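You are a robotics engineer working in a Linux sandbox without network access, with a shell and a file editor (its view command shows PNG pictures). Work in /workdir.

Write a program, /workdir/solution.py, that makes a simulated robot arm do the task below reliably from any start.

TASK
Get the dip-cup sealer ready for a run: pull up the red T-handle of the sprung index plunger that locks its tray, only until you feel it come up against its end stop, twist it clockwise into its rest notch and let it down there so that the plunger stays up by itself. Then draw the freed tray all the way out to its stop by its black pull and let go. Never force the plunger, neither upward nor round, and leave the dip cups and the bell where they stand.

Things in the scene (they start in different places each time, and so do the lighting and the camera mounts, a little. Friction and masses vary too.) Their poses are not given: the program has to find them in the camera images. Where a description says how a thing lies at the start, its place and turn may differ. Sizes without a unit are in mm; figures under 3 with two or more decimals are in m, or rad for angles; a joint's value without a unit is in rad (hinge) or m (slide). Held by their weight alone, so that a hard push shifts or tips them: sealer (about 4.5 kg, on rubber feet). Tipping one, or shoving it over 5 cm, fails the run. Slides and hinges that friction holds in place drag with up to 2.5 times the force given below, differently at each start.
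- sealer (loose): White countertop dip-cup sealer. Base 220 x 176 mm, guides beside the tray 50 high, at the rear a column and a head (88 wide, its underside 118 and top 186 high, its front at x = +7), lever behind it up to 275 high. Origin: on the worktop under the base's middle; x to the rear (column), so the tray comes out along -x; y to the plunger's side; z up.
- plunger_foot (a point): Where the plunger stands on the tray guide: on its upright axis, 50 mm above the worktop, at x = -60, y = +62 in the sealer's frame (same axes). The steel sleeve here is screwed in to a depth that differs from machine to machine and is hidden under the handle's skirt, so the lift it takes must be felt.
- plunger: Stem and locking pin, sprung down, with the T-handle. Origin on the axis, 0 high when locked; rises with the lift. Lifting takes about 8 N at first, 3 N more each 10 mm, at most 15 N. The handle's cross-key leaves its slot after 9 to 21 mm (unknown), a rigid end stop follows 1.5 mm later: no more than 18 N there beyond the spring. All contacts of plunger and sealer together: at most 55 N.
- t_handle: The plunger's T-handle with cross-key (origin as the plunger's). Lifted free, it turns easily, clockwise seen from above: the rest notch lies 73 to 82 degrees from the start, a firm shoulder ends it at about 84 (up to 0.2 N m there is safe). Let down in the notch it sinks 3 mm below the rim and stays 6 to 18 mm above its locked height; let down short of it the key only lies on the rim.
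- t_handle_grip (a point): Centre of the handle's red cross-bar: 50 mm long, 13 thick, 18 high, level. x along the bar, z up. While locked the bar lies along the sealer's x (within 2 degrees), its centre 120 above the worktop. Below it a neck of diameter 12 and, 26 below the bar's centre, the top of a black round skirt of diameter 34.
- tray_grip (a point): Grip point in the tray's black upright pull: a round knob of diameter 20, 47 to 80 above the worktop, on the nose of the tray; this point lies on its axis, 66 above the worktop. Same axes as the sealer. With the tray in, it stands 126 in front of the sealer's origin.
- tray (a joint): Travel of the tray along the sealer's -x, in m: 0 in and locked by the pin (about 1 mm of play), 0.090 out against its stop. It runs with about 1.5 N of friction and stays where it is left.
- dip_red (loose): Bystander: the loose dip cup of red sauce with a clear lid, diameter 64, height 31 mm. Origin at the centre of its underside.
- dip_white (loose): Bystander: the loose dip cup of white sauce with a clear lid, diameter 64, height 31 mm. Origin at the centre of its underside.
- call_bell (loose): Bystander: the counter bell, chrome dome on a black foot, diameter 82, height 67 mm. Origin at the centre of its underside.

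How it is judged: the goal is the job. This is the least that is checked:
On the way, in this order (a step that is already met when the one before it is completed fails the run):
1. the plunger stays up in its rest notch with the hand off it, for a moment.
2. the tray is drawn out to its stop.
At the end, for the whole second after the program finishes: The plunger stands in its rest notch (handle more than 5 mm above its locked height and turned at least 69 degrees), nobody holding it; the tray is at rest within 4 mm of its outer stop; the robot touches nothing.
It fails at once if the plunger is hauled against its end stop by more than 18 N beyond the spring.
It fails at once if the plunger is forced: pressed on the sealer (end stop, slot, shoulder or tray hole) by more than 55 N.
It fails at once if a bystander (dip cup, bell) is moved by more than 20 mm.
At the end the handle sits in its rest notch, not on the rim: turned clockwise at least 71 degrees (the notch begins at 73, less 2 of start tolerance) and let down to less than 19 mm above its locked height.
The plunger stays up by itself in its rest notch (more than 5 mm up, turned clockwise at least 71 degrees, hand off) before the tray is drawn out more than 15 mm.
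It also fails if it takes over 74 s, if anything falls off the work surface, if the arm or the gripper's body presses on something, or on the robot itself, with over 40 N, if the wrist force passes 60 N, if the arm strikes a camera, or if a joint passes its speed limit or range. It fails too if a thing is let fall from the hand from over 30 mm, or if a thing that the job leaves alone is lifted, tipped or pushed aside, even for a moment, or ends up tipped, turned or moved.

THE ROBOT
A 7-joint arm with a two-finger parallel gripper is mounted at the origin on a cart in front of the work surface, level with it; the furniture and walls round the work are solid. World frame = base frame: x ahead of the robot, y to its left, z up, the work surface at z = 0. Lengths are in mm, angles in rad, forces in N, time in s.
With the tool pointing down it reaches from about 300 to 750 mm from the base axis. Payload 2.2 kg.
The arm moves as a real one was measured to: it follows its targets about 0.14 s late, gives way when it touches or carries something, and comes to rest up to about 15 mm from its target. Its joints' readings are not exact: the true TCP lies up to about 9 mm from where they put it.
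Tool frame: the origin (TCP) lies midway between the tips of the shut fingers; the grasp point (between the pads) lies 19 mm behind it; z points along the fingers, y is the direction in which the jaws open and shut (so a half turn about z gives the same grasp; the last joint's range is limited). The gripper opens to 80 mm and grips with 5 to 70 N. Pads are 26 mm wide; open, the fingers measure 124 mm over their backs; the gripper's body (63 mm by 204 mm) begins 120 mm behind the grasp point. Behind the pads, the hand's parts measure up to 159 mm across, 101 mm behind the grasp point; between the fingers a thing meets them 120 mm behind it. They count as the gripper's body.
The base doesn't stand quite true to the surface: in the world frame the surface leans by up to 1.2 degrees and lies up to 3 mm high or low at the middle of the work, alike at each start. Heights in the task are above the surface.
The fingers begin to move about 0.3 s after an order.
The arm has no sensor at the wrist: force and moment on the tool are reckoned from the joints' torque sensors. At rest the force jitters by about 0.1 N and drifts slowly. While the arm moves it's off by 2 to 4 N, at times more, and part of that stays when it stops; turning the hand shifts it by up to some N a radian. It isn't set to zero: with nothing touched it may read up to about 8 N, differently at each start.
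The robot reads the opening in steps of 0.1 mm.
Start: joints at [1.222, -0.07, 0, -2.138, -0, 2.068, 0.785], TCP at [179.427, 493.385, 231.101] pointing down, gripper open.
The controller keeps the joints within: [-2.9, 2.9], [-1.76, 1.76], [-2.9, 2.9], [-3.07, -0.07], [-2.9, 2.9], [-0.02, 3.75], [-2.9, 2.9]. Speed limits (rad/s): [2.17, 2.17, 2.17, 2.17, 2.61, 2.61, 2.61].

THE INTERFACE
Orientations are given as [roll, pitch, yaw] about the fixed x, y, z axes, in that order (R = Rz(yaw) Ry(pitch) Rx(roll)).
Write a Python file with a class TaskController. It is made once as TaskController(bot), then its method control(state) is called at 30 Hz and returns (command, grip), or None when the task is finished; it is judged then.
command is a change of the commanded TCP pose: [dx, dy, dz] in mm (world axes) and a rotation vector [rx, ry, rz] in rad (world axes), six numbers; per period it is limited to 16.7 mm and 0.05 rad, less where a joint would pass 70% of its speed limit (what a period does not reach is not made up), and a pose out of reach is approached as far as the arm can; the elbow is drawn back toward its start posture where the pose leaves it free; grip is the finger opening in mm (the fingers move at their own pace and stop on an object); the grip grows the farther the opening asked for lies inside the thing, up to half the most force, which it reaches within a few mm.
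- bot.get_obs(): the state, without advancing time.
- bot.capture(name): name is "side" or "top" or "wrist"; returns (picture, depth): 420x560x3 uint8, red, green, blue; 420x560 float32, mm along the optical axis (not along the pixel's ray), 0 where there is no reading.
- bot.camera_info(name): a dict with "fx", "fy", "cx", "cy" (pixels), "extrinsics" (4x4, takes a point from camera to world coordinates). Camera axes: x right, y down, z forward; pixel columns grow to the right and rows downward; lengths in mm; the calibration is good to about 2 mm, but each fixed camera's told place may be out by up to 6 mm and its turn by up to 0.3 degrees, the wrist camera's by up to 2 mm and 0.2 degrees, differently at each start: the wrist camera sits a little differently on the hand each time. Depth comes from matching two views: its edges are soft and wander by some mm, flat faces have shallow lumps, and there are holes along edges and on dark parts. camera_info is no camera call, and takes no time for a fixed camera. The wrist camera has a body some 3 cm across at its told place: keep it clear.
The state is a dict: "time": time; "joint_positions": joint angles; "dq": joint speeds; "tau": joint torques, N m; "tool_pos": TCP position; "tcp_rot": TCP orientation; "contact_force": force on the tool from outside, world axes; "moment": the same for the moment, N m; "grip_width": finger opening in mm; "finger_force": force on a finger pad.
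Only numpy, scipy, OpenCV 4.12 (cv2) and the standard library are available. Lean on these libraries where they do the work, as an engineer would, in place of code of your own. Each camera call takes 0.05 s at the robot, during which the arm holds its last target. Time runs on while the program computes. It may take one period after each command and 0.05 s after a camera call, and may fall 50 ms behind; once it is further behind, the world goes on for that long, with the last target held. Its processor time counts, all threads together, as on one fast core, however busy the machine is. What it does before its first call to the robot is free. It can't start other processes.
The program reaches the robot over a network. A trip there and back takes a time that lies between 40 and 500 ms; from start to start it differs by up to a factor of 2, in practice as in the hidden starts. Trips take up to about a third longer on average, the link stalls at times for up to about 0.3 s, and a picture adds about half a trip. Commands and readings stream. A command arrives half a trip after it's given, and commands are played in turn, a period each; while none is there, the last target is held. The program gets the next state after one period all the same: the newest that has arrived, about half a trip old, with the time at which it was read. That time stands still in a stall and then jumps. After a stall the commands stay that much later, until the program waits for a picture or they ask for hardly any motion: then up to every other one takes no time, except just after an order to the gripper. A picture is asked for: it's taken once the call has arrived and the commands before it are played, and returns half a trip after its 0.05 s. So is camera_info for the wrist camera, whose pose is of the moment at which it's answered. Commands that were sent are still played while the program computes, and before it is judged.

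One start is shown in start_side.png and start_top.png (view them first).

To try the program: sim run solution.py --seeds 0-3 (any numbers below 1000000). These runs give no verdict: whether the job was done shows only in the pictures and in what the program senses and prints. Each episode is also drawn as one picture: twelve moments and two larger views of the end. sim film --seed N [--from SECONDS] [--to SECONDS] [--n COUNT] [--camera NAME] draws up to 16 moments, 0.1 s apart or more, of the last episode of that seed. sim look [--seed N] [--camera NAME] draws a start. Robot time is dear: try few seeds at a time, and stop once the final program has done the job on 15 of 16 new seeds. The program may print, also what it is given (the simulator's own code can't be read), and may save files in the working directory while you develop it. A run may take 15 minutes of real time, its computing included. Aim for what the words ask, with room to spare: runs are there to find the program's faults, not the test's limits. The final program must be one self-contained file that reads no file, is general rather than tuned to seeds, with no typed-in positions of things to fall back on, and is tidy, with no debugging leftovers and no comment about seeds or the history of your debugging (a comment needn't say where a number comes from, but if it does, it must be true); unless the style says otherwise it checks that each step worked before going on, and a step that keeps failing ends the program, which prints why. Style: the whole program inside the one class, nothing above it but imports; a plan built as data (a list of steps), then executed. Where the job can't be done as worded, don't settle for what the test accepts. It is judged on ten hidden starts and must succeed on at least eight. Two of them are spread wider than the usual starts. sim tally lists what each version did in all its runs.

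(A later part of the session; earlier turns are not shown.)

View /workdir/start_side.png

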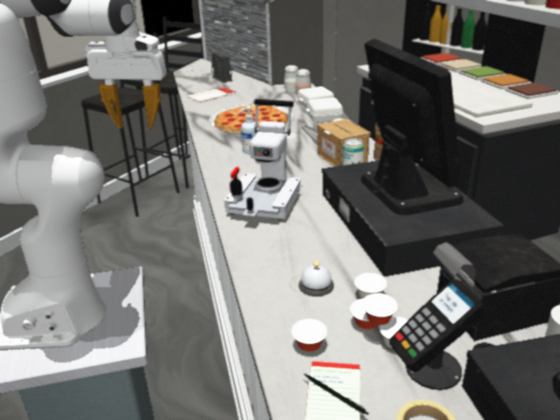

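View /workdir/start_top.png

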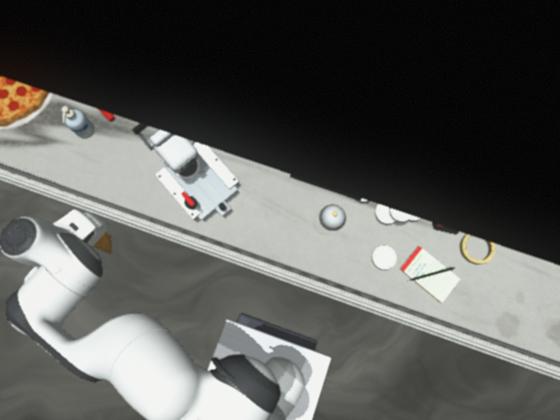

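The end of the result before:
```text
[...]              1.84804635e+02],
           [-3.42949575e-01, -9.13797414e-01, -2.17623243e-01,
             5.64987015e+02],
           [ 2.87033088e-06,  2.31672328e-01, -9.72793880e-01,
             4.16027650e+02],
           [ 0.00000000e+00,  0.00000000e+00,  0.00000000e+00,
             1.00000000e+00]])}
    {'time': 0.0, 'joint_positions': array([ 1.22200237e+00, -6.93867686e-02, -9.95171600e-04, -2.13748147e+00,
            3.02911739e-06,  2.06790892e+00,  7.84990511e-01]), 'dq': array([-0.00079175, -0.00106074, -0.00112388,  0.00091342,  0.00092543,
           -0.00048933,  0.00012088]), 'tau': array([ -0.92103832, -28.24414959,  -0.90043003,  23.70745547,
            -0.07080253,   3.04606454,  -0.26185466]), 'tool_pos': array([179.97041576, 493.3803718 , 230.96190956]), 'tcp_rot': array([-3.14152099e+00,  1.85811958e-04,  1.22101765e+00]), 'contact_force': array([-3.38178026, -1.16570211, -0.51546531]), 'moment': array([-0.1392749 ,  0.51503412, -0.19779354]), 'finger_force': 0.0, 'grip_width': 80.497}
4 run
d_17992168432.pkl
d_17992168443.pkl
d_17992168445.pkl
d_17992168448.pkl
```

```bash
cd /workdir; cat > dev/u.py <<'E'
import numpy as np, cv2, pickle, glob
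def cloud(dep,ci):
    v,u=np.mgrid[:dep.shape[0],:dep.shape[1]]
    P=np.stack([(u-ci['cx'])/ci['fx']*dep,(v-ci['cy'])/ci['fy']*dep,dep],-1)
    E=np.array(ci['extrinsics']); return P@E[:3,:3].T+E[:3,3]
def ortho(P,C,x0,x1,y0,y1,s,zmax=300):
    H=int((x1-x0)*s);W=int((y1-y0)*s)
    r=((x1-P[:,0])*s).astype(int);c=((y1-P[:,1])*s).astype(int)
    k=(r>=0)&(r<H)&(c>=0)&(c<W)&(P[:,2]>-30)
    o=np.argsort(P[k,2]);r=r[k][o];c=c[k][o]
    a=np.zeros((H,W,3),np.uint8);z=np.zeros((H,W),np.uint8)
    for dr in (0,1):
      for dc in (0,1):
        rr=np.minimum(r+dr,H-1);cc=np.minimum(c+dc,W-1)
        a[rr,cc]=C[k][o][:,::-1];z[rr,cc]=np.clip((P[k,2][o]+30)/(zmax+30)*255,1,255)
    zz=cv2.applyColorMap(z,cv2.COLORMAP_TURBO);zz[z==0]=0
    return a,zz
E
cat > dev/a.py <<'E'
from u import *
rows=[]
for f in sorted(glob.glob('../data/d_*'))[:3]:
    d=pickle.load(open(f,'rb'));r=[]
    for n in('side','top'):
        im,dep,ci=d[n];P=cloud(dep,ci)
        k=(dep>0)
        if n=='top': print('canopy',np.percentile(P[:100][k[:100]][:,2],[5,50,95]) if k[:100].any() else None, k[:100].mean())
        r+=ortho(P[k],im[k],150,850,-300,600,0.55,500)
        h=cv2.cvtColor(im,cv2.COLOR_RGB2HSV)
        m=(((h[...,0]<8)|(h[...,0]>172))&(h[...,1]>150)&(h[...,2]>70)).astype(np.uint8)
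        nn,lab,stt,cen=cv2.connectedComponentsWithStats(m)
        for i in range(1,nn):
            kk=(lab==i)&k
            if kk.sum()>5:
                p=np.median(P[kk],0)
                if 0<p[0]<800 and -400<p[1]<700: print(n,stt[i,4],kk.sum(),p.round(),P[kk].std(0).round(1))
    rows.append(np.hstack(r))
cv2.imwrite('../m1.png',np.vstack(rows))
E
cd dev; python3 a.py
```

View /workdir/m1.png

```text
side 49 43 [455. 290. 115.] [ 6.9 20.1  7.2]
side 245 244 [ 598. -221.   36.] [11.5 15.7 17.5]
side 54 54 [ 604. -324.   86.] [2.8 7.2 3.4]
side 117 117 [ 417. -218.   11.] [11.1  4.1  5.2]
side 157 155 [ 502. -283.   10.] [23.7 10.7  4.4]
canopy [1139.02147694 1277.95960148 1336.35405006] 0.844625
top 41 8 [ 304.  289. 1096.] [0.9 3.5 4.1]
top 78 77 [457. 271. 116.] [ 7.1 12.   9.8]
top 104 104 [ 499. -293.   12.] [23.4  9.7  3.7]
side 46 24 [425. 332.  93.] [ 8.2 37.9 18.1]
side 181 179 [ 603. -234.   38.] [ 8.9 12.4 15.9]
side 53 53 [ 603. -332.   83.] [2.4 6.1 2.8]
side 113 113 [ 471. -227.    7.] [11.3  5.2  4.7]
side 166 165 [ 499. -295.    6.] [22.8 10.1  2. ]
canopy [1240.31108516 1281.73416035 1310.97837933] 0.8457321428571428
top 115 114 [ 490. -287.    6.] [24.1 10.   3.8]
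top 87 87 [417. 317. 109.] [ 5.8 13.4 10.4]
side 48 38 [410. 174. 105.] [ 5.2 19.5  4.7]
side 246 242 [ 596. -230.   35.] [12.4 14.8 16.4]
side 119 118 [ 496. -225.    7.] [11.5  4.3  5.4]
side 51 51 [ 604. -328.   81.] [2.6 5.6 2.8]
side 152 150 [ 500. -292.    4.] [23.3  9.6  2. ]
canopy [1136.56740264 1295.02334463 1352.84973533] 0.848375
top 80 76 [404. 151. 124.] [ 5.6 11.7  9.9]
top 105 105 [ 493. -298.   16.] [23.2  9.3  4.4]
```

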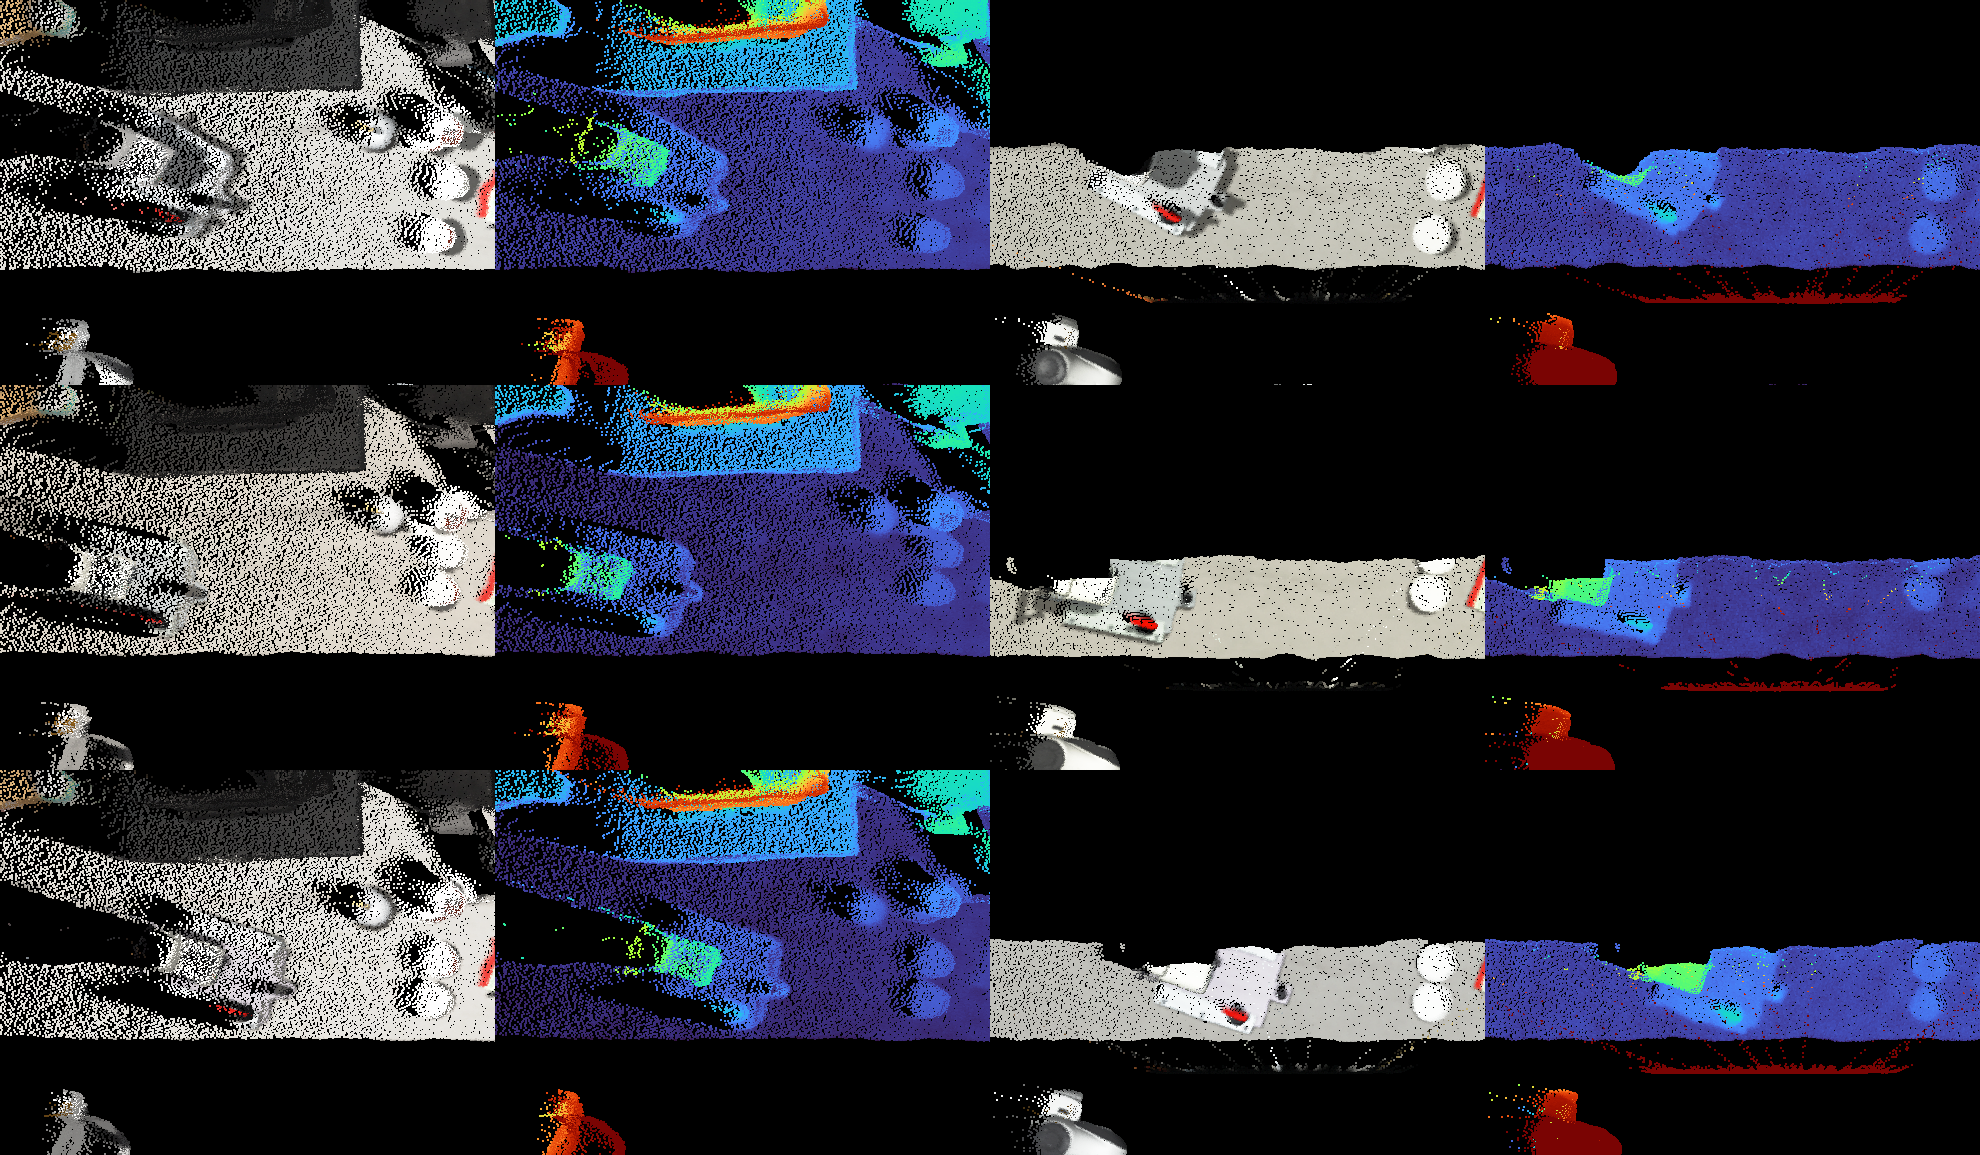

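```bash
cd /workdir; cat > dev/probe.py <<'E'
import numpy as np, pickle, time, cv2
from scipy.spatial.transform import Rotation as Rot
def cloud(dep,ci):
    v,u=np.mgrid[:dep.shape[0],:dep.shape[1]]
    P=np.stack([(u-ci['cx'])/ci['fx']*dep,(v-ci['cy'])/ci['fy']*dep,dep],-1)
    E=np.array(ci['extrinsics']); return P@E[:3,:3].T+E[:3,3]
class TaskController:
    def __init__(s,bot): s.bot=bot; s.g=s.run(); s.log=[]; s.shots=[]; s.grip=80; s.p=None
    def control(s,st):
        s.st=st
        if s.p is None: s.p=np.array(st['tool_pos']); s.yaw=st['tcp_rot'][2]
        c=next(s.g,None)
        if c is None:
            pickle.dump((s.log,s.shots),open('/workdir/data/p_%d.pkl'%(s.h[1]),'wb')); return None
        s.p=s.p+c[:3]; s.yaw+=c[5]
        s.log.append((st,s.p.copy(),s.yaw))
        return c,s.grip
    def move(s,p,yaw,T):
        n=int(T*30);d=np.r_[np.array(p)-s.p,0,0,yaw-s.yaw]
        u=np.linspace(0,1,n+1);u=u*u*(3-2*u)
        for k in np.diff(u): yield d*k
    def wait(s,T):
        for i in range(int(T*30)): yield np.zeros(6)
    def shot(s):
        s.shots.append(s.bot.capture('wrist')+(s.bot.camera_info('wrist'),s.bot.get_obs()))
    def run(s):
        im,dep=s.bot.capture('top');P=cloud(dep,s.bot.camera_info('top'))
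        h=cv2.cvtColor(im,cv2.COLOR_RGB2HSV)
        m=((h[...,0]<8)|(h[...,0]>172))&(h[...,1]>150)&(h[...,2]>70)&(P[...,2]>90)&(P[...,2]<150)&(P[...,1]<450)&(dep>0)
        Q=P[m];c=np.median(Q,0);s.h=c;w,V=np.linalg.eigh(np.cov(Q[:,:2].T));a=V[:,1]*np.sign(V[1,1]);yaw=np.arctan2(a[1],a[0]);print(c,yaw)
        b=np.array([-a[1],a[0]])
        yield from s.move(s.p+[0,0,100],s.yaw,.8)
        v=c[:2]-60*a-25*b
        yield from s.move([*v,330],yaw,2)
        yield from s.move([*v,230],yaw,1)
        yield from s.wait(1); s.shot()
        yield from s.move([*c[:2],170],yaw,1.5)
        yield from s.wait(1.5); s.shot()
        yield from s.move(s.p+[0,0,20],yaw,3)
        yield from s.wait(1)
        yield from s.move(s.p,yaw-1.36,3)
        yield from s.wait(1.5); s.shot()
        yield from s.move(s.p+[0,0,-10],s.yaw,2)
        yield from s.wait(1)
        s.grip=0
        yield from s.wait(2); s.shot()
        yield from s.move(s.p+[10,0,0],s.yaw,2)
        yield from s.wait(1)
        yield from s.move(s.p+[0,10,0],s.yaw,2)
        yield from s.wait(1)
E
sim run dev/probe.py --seeds 1-2; ls data
cat > dev/b.py <<'E'
from u import *
rows=[]
for f in sorted(glob.glob('../data/p_*')):
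    log,sh=pickle.load(open(f,'rb'))
    rows.append(np.hstack([s[0][...,::-1] for s in sh]))
    rows.append(np.hstack([cv2.applyColorMap(np.where(s[1]>0,np.clip(cloud(s[1],s[2])[...,2]+20,1,255),0).astype(np.uint8),cv2.COLORMAP_TURBO) for s in sh]))
    np.set_printoptions(precision=2,suppress=True,linewidth=200)
    if len(rows)==2:
      for st,p,y in log[::10]: print('%.2f'%st['time'],p,st['tool_pos']-p,np.degrees([(st['tcp_rot'][0])%(2*np.pi)-np.pi,st['tcp_rot'][1],st['tcp_rot'][2]-y]),st['contact_force'],st['moment'],st['grip_width'],st['finger_force'])
cv2.imwrite('../m1.png',np.vstack(rows))
E
cd dev; python3 b.py
```

View /workdir/m1.png

```text
seed 1: ran (30.8 s)
  peaks (forces smoothed over 0.04 s; joint_speed as a share of its limit): {'wrist_N': 1.19, 'joint_speed': 0.26}
  printed:
    [414.64404095 314.7259174  111.99371569] 1.3431269607654213
seed 2: ran (30.61 s)
  peaks (forces smoothed over 0.04 s; joint_speed as a share of its limit): {'wrist_N': 1.18, 'joint_speed': 0.26}
  printed:
    [457.39232167 270.75970994 115.57787841] 1.0821321936236228
seed 1 drawn, picture: /workdir/pics/film_6_1.png
seed 2 drawn, picture: /workdir/pics/film_6_2.png
2 run
d_17992168432.pkl
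d_17992168443.pkl
d_17992168445.pkl
d_17992168448.pkl
p_270.pkl
p_314.pkl
0.00 [179.97 493.38 231.47] [ 0.    0.   -0.51] [0.   0.01 0.  ] [-0.14  0.28 -1.71] [0.05 0.12 0.01] 80.497 0.0
0.53 [179.97 493.38 274.73] [  0.03   0.07 -43.63] [ 0.  0. -0.] [ 0.1  -0.27 -1.76] [ 0.05  0.08 -0.01] 80.497 0.0
0.87 [179.97 493.38 326.66] [  0.69   1.87 -59.94] [ 0.    0.43 -0.  ] [-0.75 -0.86 -3.12] [ 0.17  0.15 -0.1 ] 79.992 0.0
1.20 [190.19 482.56 330.92] [-9.5  12.77 -8.59] [ 0.01 -0.18  0.3 ] [-0.26  0.74 -0.39] [0.01 0.1  0.05] 79.992 0.0
1.53 [232.97 437.25 330.77] [-41.1   51.29  -4.66] [0.15 0.14 0.68] [-0.47  0.21 -1.57] [ 0.15  0.19 -0.03] 79.992 0.0
1.87 [295.35 371.19 330.55] [-54.25  74.64  -3.92] [0.5  0.42 0.98] [-0.14 -0.79 -2.46] [ 0.19  0.16 -0.08] 79.992 0.0
2.20 [362.26 300.34 330.32] [-55.57  74.82  -2.3 ] [0.49 0.31 1.01] [-1.69 -0.57 -2.13] [ 0.11  0.06 -0.1 ] 79.992 0.0
2.53 [418.61 240.67 330.12] [-46.71  60.37  -2.98] [0.6  0.25 0.71] [-0.03  0.68 -3.58] [0.13 0.13 0.01] 79.992 0.0
2.87 [449.33 208.13 330.01] [-32.66  29.76  -4.58] [ 1.02 -0.03  0.08] [-0.03 -0.24 -2.83] [ 0.03  0.1  -0.  ] 79.992 0.0
3.20 [451.3  206.05 316.21] [-10.24   0.4   11.2 ] [ 0.74 -0.32 -0.62] [-0.14 -1.47 -1.44] [ 0.01  0.02 -0.08] 79.992 0.0
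3.53 [451.3  206.05 270.06] [-2.5   0.65 45.96] [ 0.08  0.01 -0.6 ] [-0.35 -1.69 -0.18] [ 0.13  0.04 -0.14] 79.992 0.0
3.86 [451.3  206.05 232.8 ] [ 0.89 -0.21 36.57] [-0.39  0.58 -0.47] [ 0.2  -1.09 -1.28] [ 0.11  0.09 -0.07] 79.992 0.0
4.20 [451.3  206.05 230.  ] [-0.17 -2.14  1.55] [-0.46  1.   -0.4 ] [-1.92  0.35 -0.68] [ 0.02 -0.08 -0.05] 79.992 0.0
4.53 [451.3  206.05 230.  ] [-0.3  -2.23 -0.62] [-0.45  0.97 -0.42] [1.86 0.37 0.41] [-0.    0.06  0.11] 79.992 0.0
4.87 [451.3  206.05 230.  ] [-0.28 -2.17 -0.22] [-0.46  0.94 -0.42] [2.67 0.17 0.12] [0.01 0.11 0.13] 79.992 0.0
5.62 [451.7  210.26 226.1 ] [-0.62 -6.43  4.08] [-0.49  0.91 -0.42] [1.6  0.07 0.31] [0.01 0.06 0.08] 79.992 0.0
5.95 [453.25 226.77 210.78] [ -2.31 -17.9   17.26] [-0.5   0.67 -0.2 ] [ 0.25 -0.49 -1.36] [ 0.07  0.13 -0.02] 79.992 0.0
6.28 [455.25 247.98 191.12] [ -3.44 -22.27  20.5 ] [-0.41  0.51  0.87] [ 0.15 -2.43 -2.48] [ 0.2   0.19 -0.14] 79.992 0.0
6.62 [456.88 265.35 175.01] [ -4.8  -20.25  14.48] [-0.4   0.53  1.21] [-1.06 -0.22 -2.45] [ 0.13  0.12 -0.06] 79.992 0.0
6.95 [457.39 270.76 170.  ] [ -5.61 -11.06   2.42] [-0.41  0.59  1.21] [-0.74 -0.01 -1.23] [ 0.07  0.05 -0.04] 79.992 0.0
7.28 [457.39 270.76 170.  ] [-4.55 -5.95 -2.14] [-0.4   0.67  1.22] [-2.33 -0.6  -0.69] [ 0.09 -0.06 -0.13] 79.992 0.0
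7.62 [457.39 270.76 170.  ] [-4.17 -5.55 -1.66] [-0.43  0.61  1.23] [-1.95  0.05 -1.52] [ 0.08  0.04 -0.07] 79.992 0.0
7.95 [457.39 270.76 170.  ] [-4.15 -5.58 -1.65] [-0.43  0.61  1.22] [-1.97  0.05 -1.66] [ 0.09  0.03 -0.08] 79.992 0.0
8.28 [457.39 270.76 170.  ] [-4.15 -5.58 -1.66] [-0.43  0.61  1.22] [-1.95  0.08 -1.58] [ 0.09  0.03 -0.07] 79.992 0.0
9.03 [457.39 270.76 170.34] [-4.15 -5.58 -2.  ] [-0.43  0.61  1.22] [-1.74 -0.15 -1.87] [ 0.1   0.06 -0.08] 79.992 0.0
9.37 [457.39 270.76 171.87] [-3.98 -5.46 -3.34] [-0.44  0.59  1.22] [-1.68 -0.18 -1.63] [ 0.1   0.03 -0.08] 79.992 0.0
9.70 [457.39 270.76 174.32] [-3.07 -4.93 -4.81] [-0.51  0.48  1.22] [-1.64 -0.81 -0.88] [ 0.09  0.   -0.13] 79.992 0.0
10.03 [457.39 270.76 177.36] [-1.65 -4.09 -6.33] [-0.62  0.32  1.22] [-1.21 -0.94 -1.94] [ 0.14  0.1  -0.1 ] 79.992 0.0
10.37 [457.39 270.76 180.67] [ 0.01 -3.12 -7.73] [-0.74  0.13  1.21] [-0.29 -1.8  -3.43] [ 0.24  0.23 -0.12] 79.992 0.0
10.70 [457.39 270.76 183.91] [ 0.78 -2.67 -8.64] [-0.72  0.16  1.21] [ 0.86 -0.63 -2.61] [ 0.14  0.23 -0.01] 79.992 0.0
11.03 [457.39 270.76 186.75] [ 1.46 -2.28 -9.12] [-0.69  0.21  1.2 ] [ 0.29 -3.16 -2.94] [ 0.25  0.24 -0.2 ] 79.992 0.0
11.37 [457.39 270.76 188.87] [ 2.05 -1.95 -9.18] [-0.67  0.26  1.2 ] [-0.49 -1.63 -1.65] [ 0.15  0.11 -0.13] 79.992 0.0
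11.70 [457.39 270.76 189.93] [ 2.5  -1.71 -8.71] [-0.65  0.29  1.2 ] [-0.41 -2.24 -2.37] [ 0.2   0.16 -0.16] 79.992 0.0
12.03 [457.39 270.76 190.  ] [ 2.72 -1.57 -8.02] [-0.65  0.3   1.2 ] [ 1.03 -1.91 -1.41] [ 0.15  0.15 -0.09] 79.992 0.0
12.36 [457.39 270.76 190.  ] [ 2.73 -1.57 -7.98] [-0.65  0.3   1.2 ] [ 0.97 -1.76 -1.74] [ 0.16  0.18 -0.08] 79.992 0.0
12.70 [457.39 270.76 190.  ] [ 2.73 -1.57 -7.99] [-0.65  0.3   1.2 ] [ 0.92 -1.97 -1.68] [ 0.15  0.17 -0.08] 79.992 0.0
13.03 [457.39 270.76 190.  ] [ 2.72 -1.57 -7.98] [-0.65  0.3   2.54] [ 0.94 -1.87 -1.86] [ 0.17  0.18 -0.09] 79.992 0.0
13.37 [457.39 270.76 190.  ] [ 2.71 -1.55 -7.98] [-0.65  0.28  6.71] [-0.19 -1.66 -1.84] [ 0.15  0.13 -0.1 ] 79.992 0.0
13.70 [457.39 270.76 190.  ] [ 2.62 -1.4  -7.99] [-0.68  0.21 10.13] [ 0.58 -1.51 -3.09] [ 0.24  0.24 -0.06] 79.992 0.0
14.03 [457.39 270.76 190.  ] [ 2.56 -1.28 -7.98] [-0.7   0.09 12.35] [-0.98 -1.03 -2.79] [ 0.24  0.12 -0.11] 79.992 0.0
14.37 [457.39 270.76 190.  ] [ 2.51 -1.21 -7.99] [-0.71 -0.06 13.35] [-0.79 -2.87 -1.78] [ 0.3   0.07 -0.15] 79.992 0.0
14.70 [457.39 270.76 190.  ] [ 2.49 -1.18 -7.99] [-0.68 -0.21 13.15] [-0.96 -3.35 -3.84] [ 0.48  0.07 -0.13] 79.992 0.0
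15.03 [457.39 270.76 190.  ] [ 2.5  -1.18 -7.99] [-0.61 -0.35 11.72] [-3.5  -0.94 -2.22] [ 0.3  -0.1  -0.27] 79.992 0.0
15.36 [457.39 270.76 190.  ] [ 2.52 -1.22 -7.99] [-0.54 -0.46  9.32] [-2.03 -0.68 -2.25] [ 0.3  -0.08 -0.15] 79.992 0.0
15.69 [457.39 270.76 190.  ] [ 2.57 -1.3  -7.98] [-0.47 -0.53  5.38] [-2.71 -2.35 -2.21] [ 0.38 -0.12 -0.15] 79.992 0.0
16.03 [457.39 270.76 190.  ] [ 2.63 -1.42 -7.99] [-0.43 -0.56  1.64] [-3.91 -0.83 -0.03] [ 0.16 -0.14 -0.26] 79.992 0.0
16.37 [457.39 270.76 190.  ] [ 2.7  -1.52 -7.98] [-0.43 -0.57  1.23] [-2.71 -1.26 -1.04] [ 0.25 -0.11 -0.16] 79.992 0.0
16.70 [457.39 270.76 190.  ] [ 2.71 -1.52 -7.98] [-0.42 -0.57  1.22] [-2.58 -1.15 -1.03] [ 0.24 -0.12 -0.15] 79.992 0.0
17.03 [457.39 270.76 190.  ] [ 2.7  -1.52 -7.98] [-0.43 -0.57  1.22] [-2.61 -1.3  -1.28] [ 0.25 -0.12 -0.15] 79.992 0.0
17.77 [457.39 270.76 189.97] [ 2.7  -1.52 -7.95] [-0.43 -0.57  1.21] [-2.62 -1.3  -1.23] [ 0.26 -0.12 -0.16] 79.992 0.0
18.11 [457.39 270.76 188.96] [ 2.71 -1.52 -6.93] [-0.43 -0.57  1.22] [-2.67 -1.27 -1.21] [ 0.26 -0.12 -0.16] 79.992 0.0
18.44 [457.39 270.76 186.95] [ 2.71 -1.53 -4.93] [-0.43 -0.57  1.21] [-2.66 -1.19 -1.04] [ 0.24 -0.11 -0.17] 79.992 0.0
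18.77 [457.39 270.76 184.5 ] [ 2.71 -1.52 -2.47] [-0.42 -0.57  1.22] [-2.75 -1.07 -1.12] [ 0.24 -0.12 -0.17] 79.992 0.0
19.11 [457.39 270.76 182.16] [ 2.71 -1.52 -0.14] [-0.42 -0.57  1.22] [-2.71 -0.96 -1.15] [ 0.25 -0.12 -0.17] 79.992 0.0
19.44 [457.39 270.76 180.49] [ 2.71 -1.52  1.54] [-0.42 -0.57  1.22] [-2.6  -0.98 -1.24] [ 0.24 -0.12 -0.16] 79.992 0.0
19.77 [457.39 270.76 180.  ] [ 2.35 -1.73  1.61] [-0.46 -0.53  1.22] [-2.28 -1.28 -1.27] [ 0.27 -0.1  -0.13] 79.992 0.0
20.11 [457.39 270.76 180.  ] [ 2.11 -1.88  1.16] [-0.5  -0.49  1.21] [-2.52 -0.94 -2.58] [ 0.34 -0.15 -0.16] 79.992 0.0
20.44 [457.39 270.76 180.  ] [ 2.11 -1.87  1.16] [-0.5  -0.5   1.22] [-2.53 -0.99 -2.59] [ 0.34 -0.16 -0.15] 79.992 0.0
20.77 [457.39 270.76 180.  ] [ 2.11 -1.88  1.16] [-0.5  -0.5   1.22] [-2.53 -0.97 -2.65] [ 0.35 -0.15 -0.15] 79.992 0.0
21.11 [457.39 270.76 180.  ] [ 2.11 -1.87  1.16] [-0.5  -0.5   1.22] [-2.47 -0.83 -2.66] [ 0.34 -0.16 -0.15] 79.992 0.0
21.44 [457.39 270.76 180.  ] [ 2.11 -1.87  1.16] [-0.5  -0.5   1.22] [-2.51 -0.88 -2.74] [ 0.35 -0.15 -0.16] 58.479000000000006 0.0
21.77 [457.39 270.76 180.  ] [ 2.1  -1.87  1.15] [-0.5  -0.49  1.22] [-2.49 -0.9  -2.64] [ 0.35 -0.16 -0.15] 26.058 0.0
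22.10 [457.39 270.76 180.  ] [ 2.11 -1.87  1.16] [-0.5  -0.5   1.22] [-2.4  -1.08 -2.65] [ 0.35 -0.15 -0.14] 0.505 0.0
22.44 [457.39 270.76 180.  ] [ 2.11 -1.87  1.16] [-0.5  -0.49  1.22] [-2.43 -1.2  -2.64] [ 0.36 -0.15 -0.13] 0.505 0.0
23.19 [457.42 270.76 180.  ] [ 2.08 -1.88  1.16] [-0.5  -0.49  1.22] [-2.56 -1.26 -2.48] [ 0.34 -0.15 -0.15] 0.505 0.0
23.52 [458.43 270.76 180.  ] [ 1.07 -1.87  1.16] [-0.5  -0.5   1.22] [-2.69 -1.28 -2.32] [ 0.34 -0.15 -0.16] 0.505 0.0
23.86 [460.44 270.76 180.  ] [-0.88 -2.11  0.9 ] [-0.52 -0.48  1.19] [-2.53 -1.58 -1.01] [ 0.27 -0.11 -0.14] 0.505 0.0
24.19 [462.89 270.76 180.  ] [-3.06 -2.97  0.25] [-0.57 -0.43  1.1 ] [-1.72 -0.78 -0.85] [ 0.22 -0.08 -0.1 ] 0.505 0.0
24.52 [465.23 270.76 180.  ] [-5.09 -3.89 -0.45] [-0.63 -0.38  1.  ] [-2.26 -1.7  -1.34] [ 0.28 -0.12 -0.11] 0.505 0.0
24.86 [466.91 270.76 180.  ] [-6.47 -4.77 -1.1 ] [-0.68 -0.33  0.9 ] [-2.34 -2.63 -0.19] [ 0.25 -0.09 -0.1 ] 0.505 0.0
25.19 [467.39 270.76 180.  ] [-5.83 -4.98 -1.25] [-0.67 -0.34  0.82] [-1.99 -2.13 -2.26] [ 0.37 -0.13 -0.08] 0.505 0.0
25.52 [467.39 270.76 180.  ] [-5.06 -4.86 -1.37] [-0.67 -0.34  0.79] [-3.1  -1.87 -2.34] [ 0.37 -0.19 -0.17] 0.505 0.0
25.86 [467.39 270.76 180.  ] [-5.01 -4.85 -1.37] [-0.67 -0.34  0.79] [-2.94 -1.95 -2.32] [ 0.37 -0.17 -0.16] 0.505 0.0
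26.19 [467.39 270.79 180.  ] [-4.99 -4.92 -1.37] [-0.67 -0.34  0.78] [-2.76 -2.19 -2.06] [ 0.36 -0.16 -0.14] 0.505 0.0
26.52 [467.39 271.8  180.  ] [-4.96 -5.93 -1.36] [-0.67 -0.35  0.78] [-3.   -2.44 -2.51] [ 0.4  -0.18 -0.14] 0.505 0.0
26.86 [467.39 273.81 180.  ] [-4.56 -7.69 -1.29] [-0.65 -0.36  0.78] [-3.88 -3.62 -1.39] [ 0.36 -0.18 -0.17] 0.505 0.0
27.19 [467.39 276.26 180.  ] [-4.22 -8.52 -1.33] [-0.64 -0.38  0.91] [-3.26 -2.91 -2.22] [ 0.39 -0.18 -0.16] 0.505 0.0
27.52 [467.39 278.6  180.  ] [-3.83 -8.75 -1.38] [-0.61 -0.4   1.09] [-3.31 -3.21 -1.62] [ 0.37 -0.16 -0.15] 0.505 0.0
27.86 [467.39 280.27 180.  ] [-3.43 -8.39 -1.43] [-0.59 -0.43  1.15] [-2.77 -2.42 -1.38] [ 0.32 -0.13 -0.13] 0.505 0.0
28.19 [467.39 280.76 180.  ] [-3.13 -7.41 -1.5 ] [-0.57 -0.44  1.14] [-2.05 -1.39 -1.47] [ 0.29 -0.11 -0.11] 0.505 0.0
28.52 [467.39 280.76 180.  ] [-2.94 -7.02 -1.54] [-0.56 -0.45  1.14] [-2.04 -2.09 -1.57] [ 0.32 -0.11 -0.09] 0.505 0.0
28.86 [467.39 280.76 180.  ] [-2.93 -7.02 -1.53] [-0.56 -0.45  1.14] [-1.75 -2.12 -1.43] [ 0.31 -0.1  -0.07] 0.505 0.0
```

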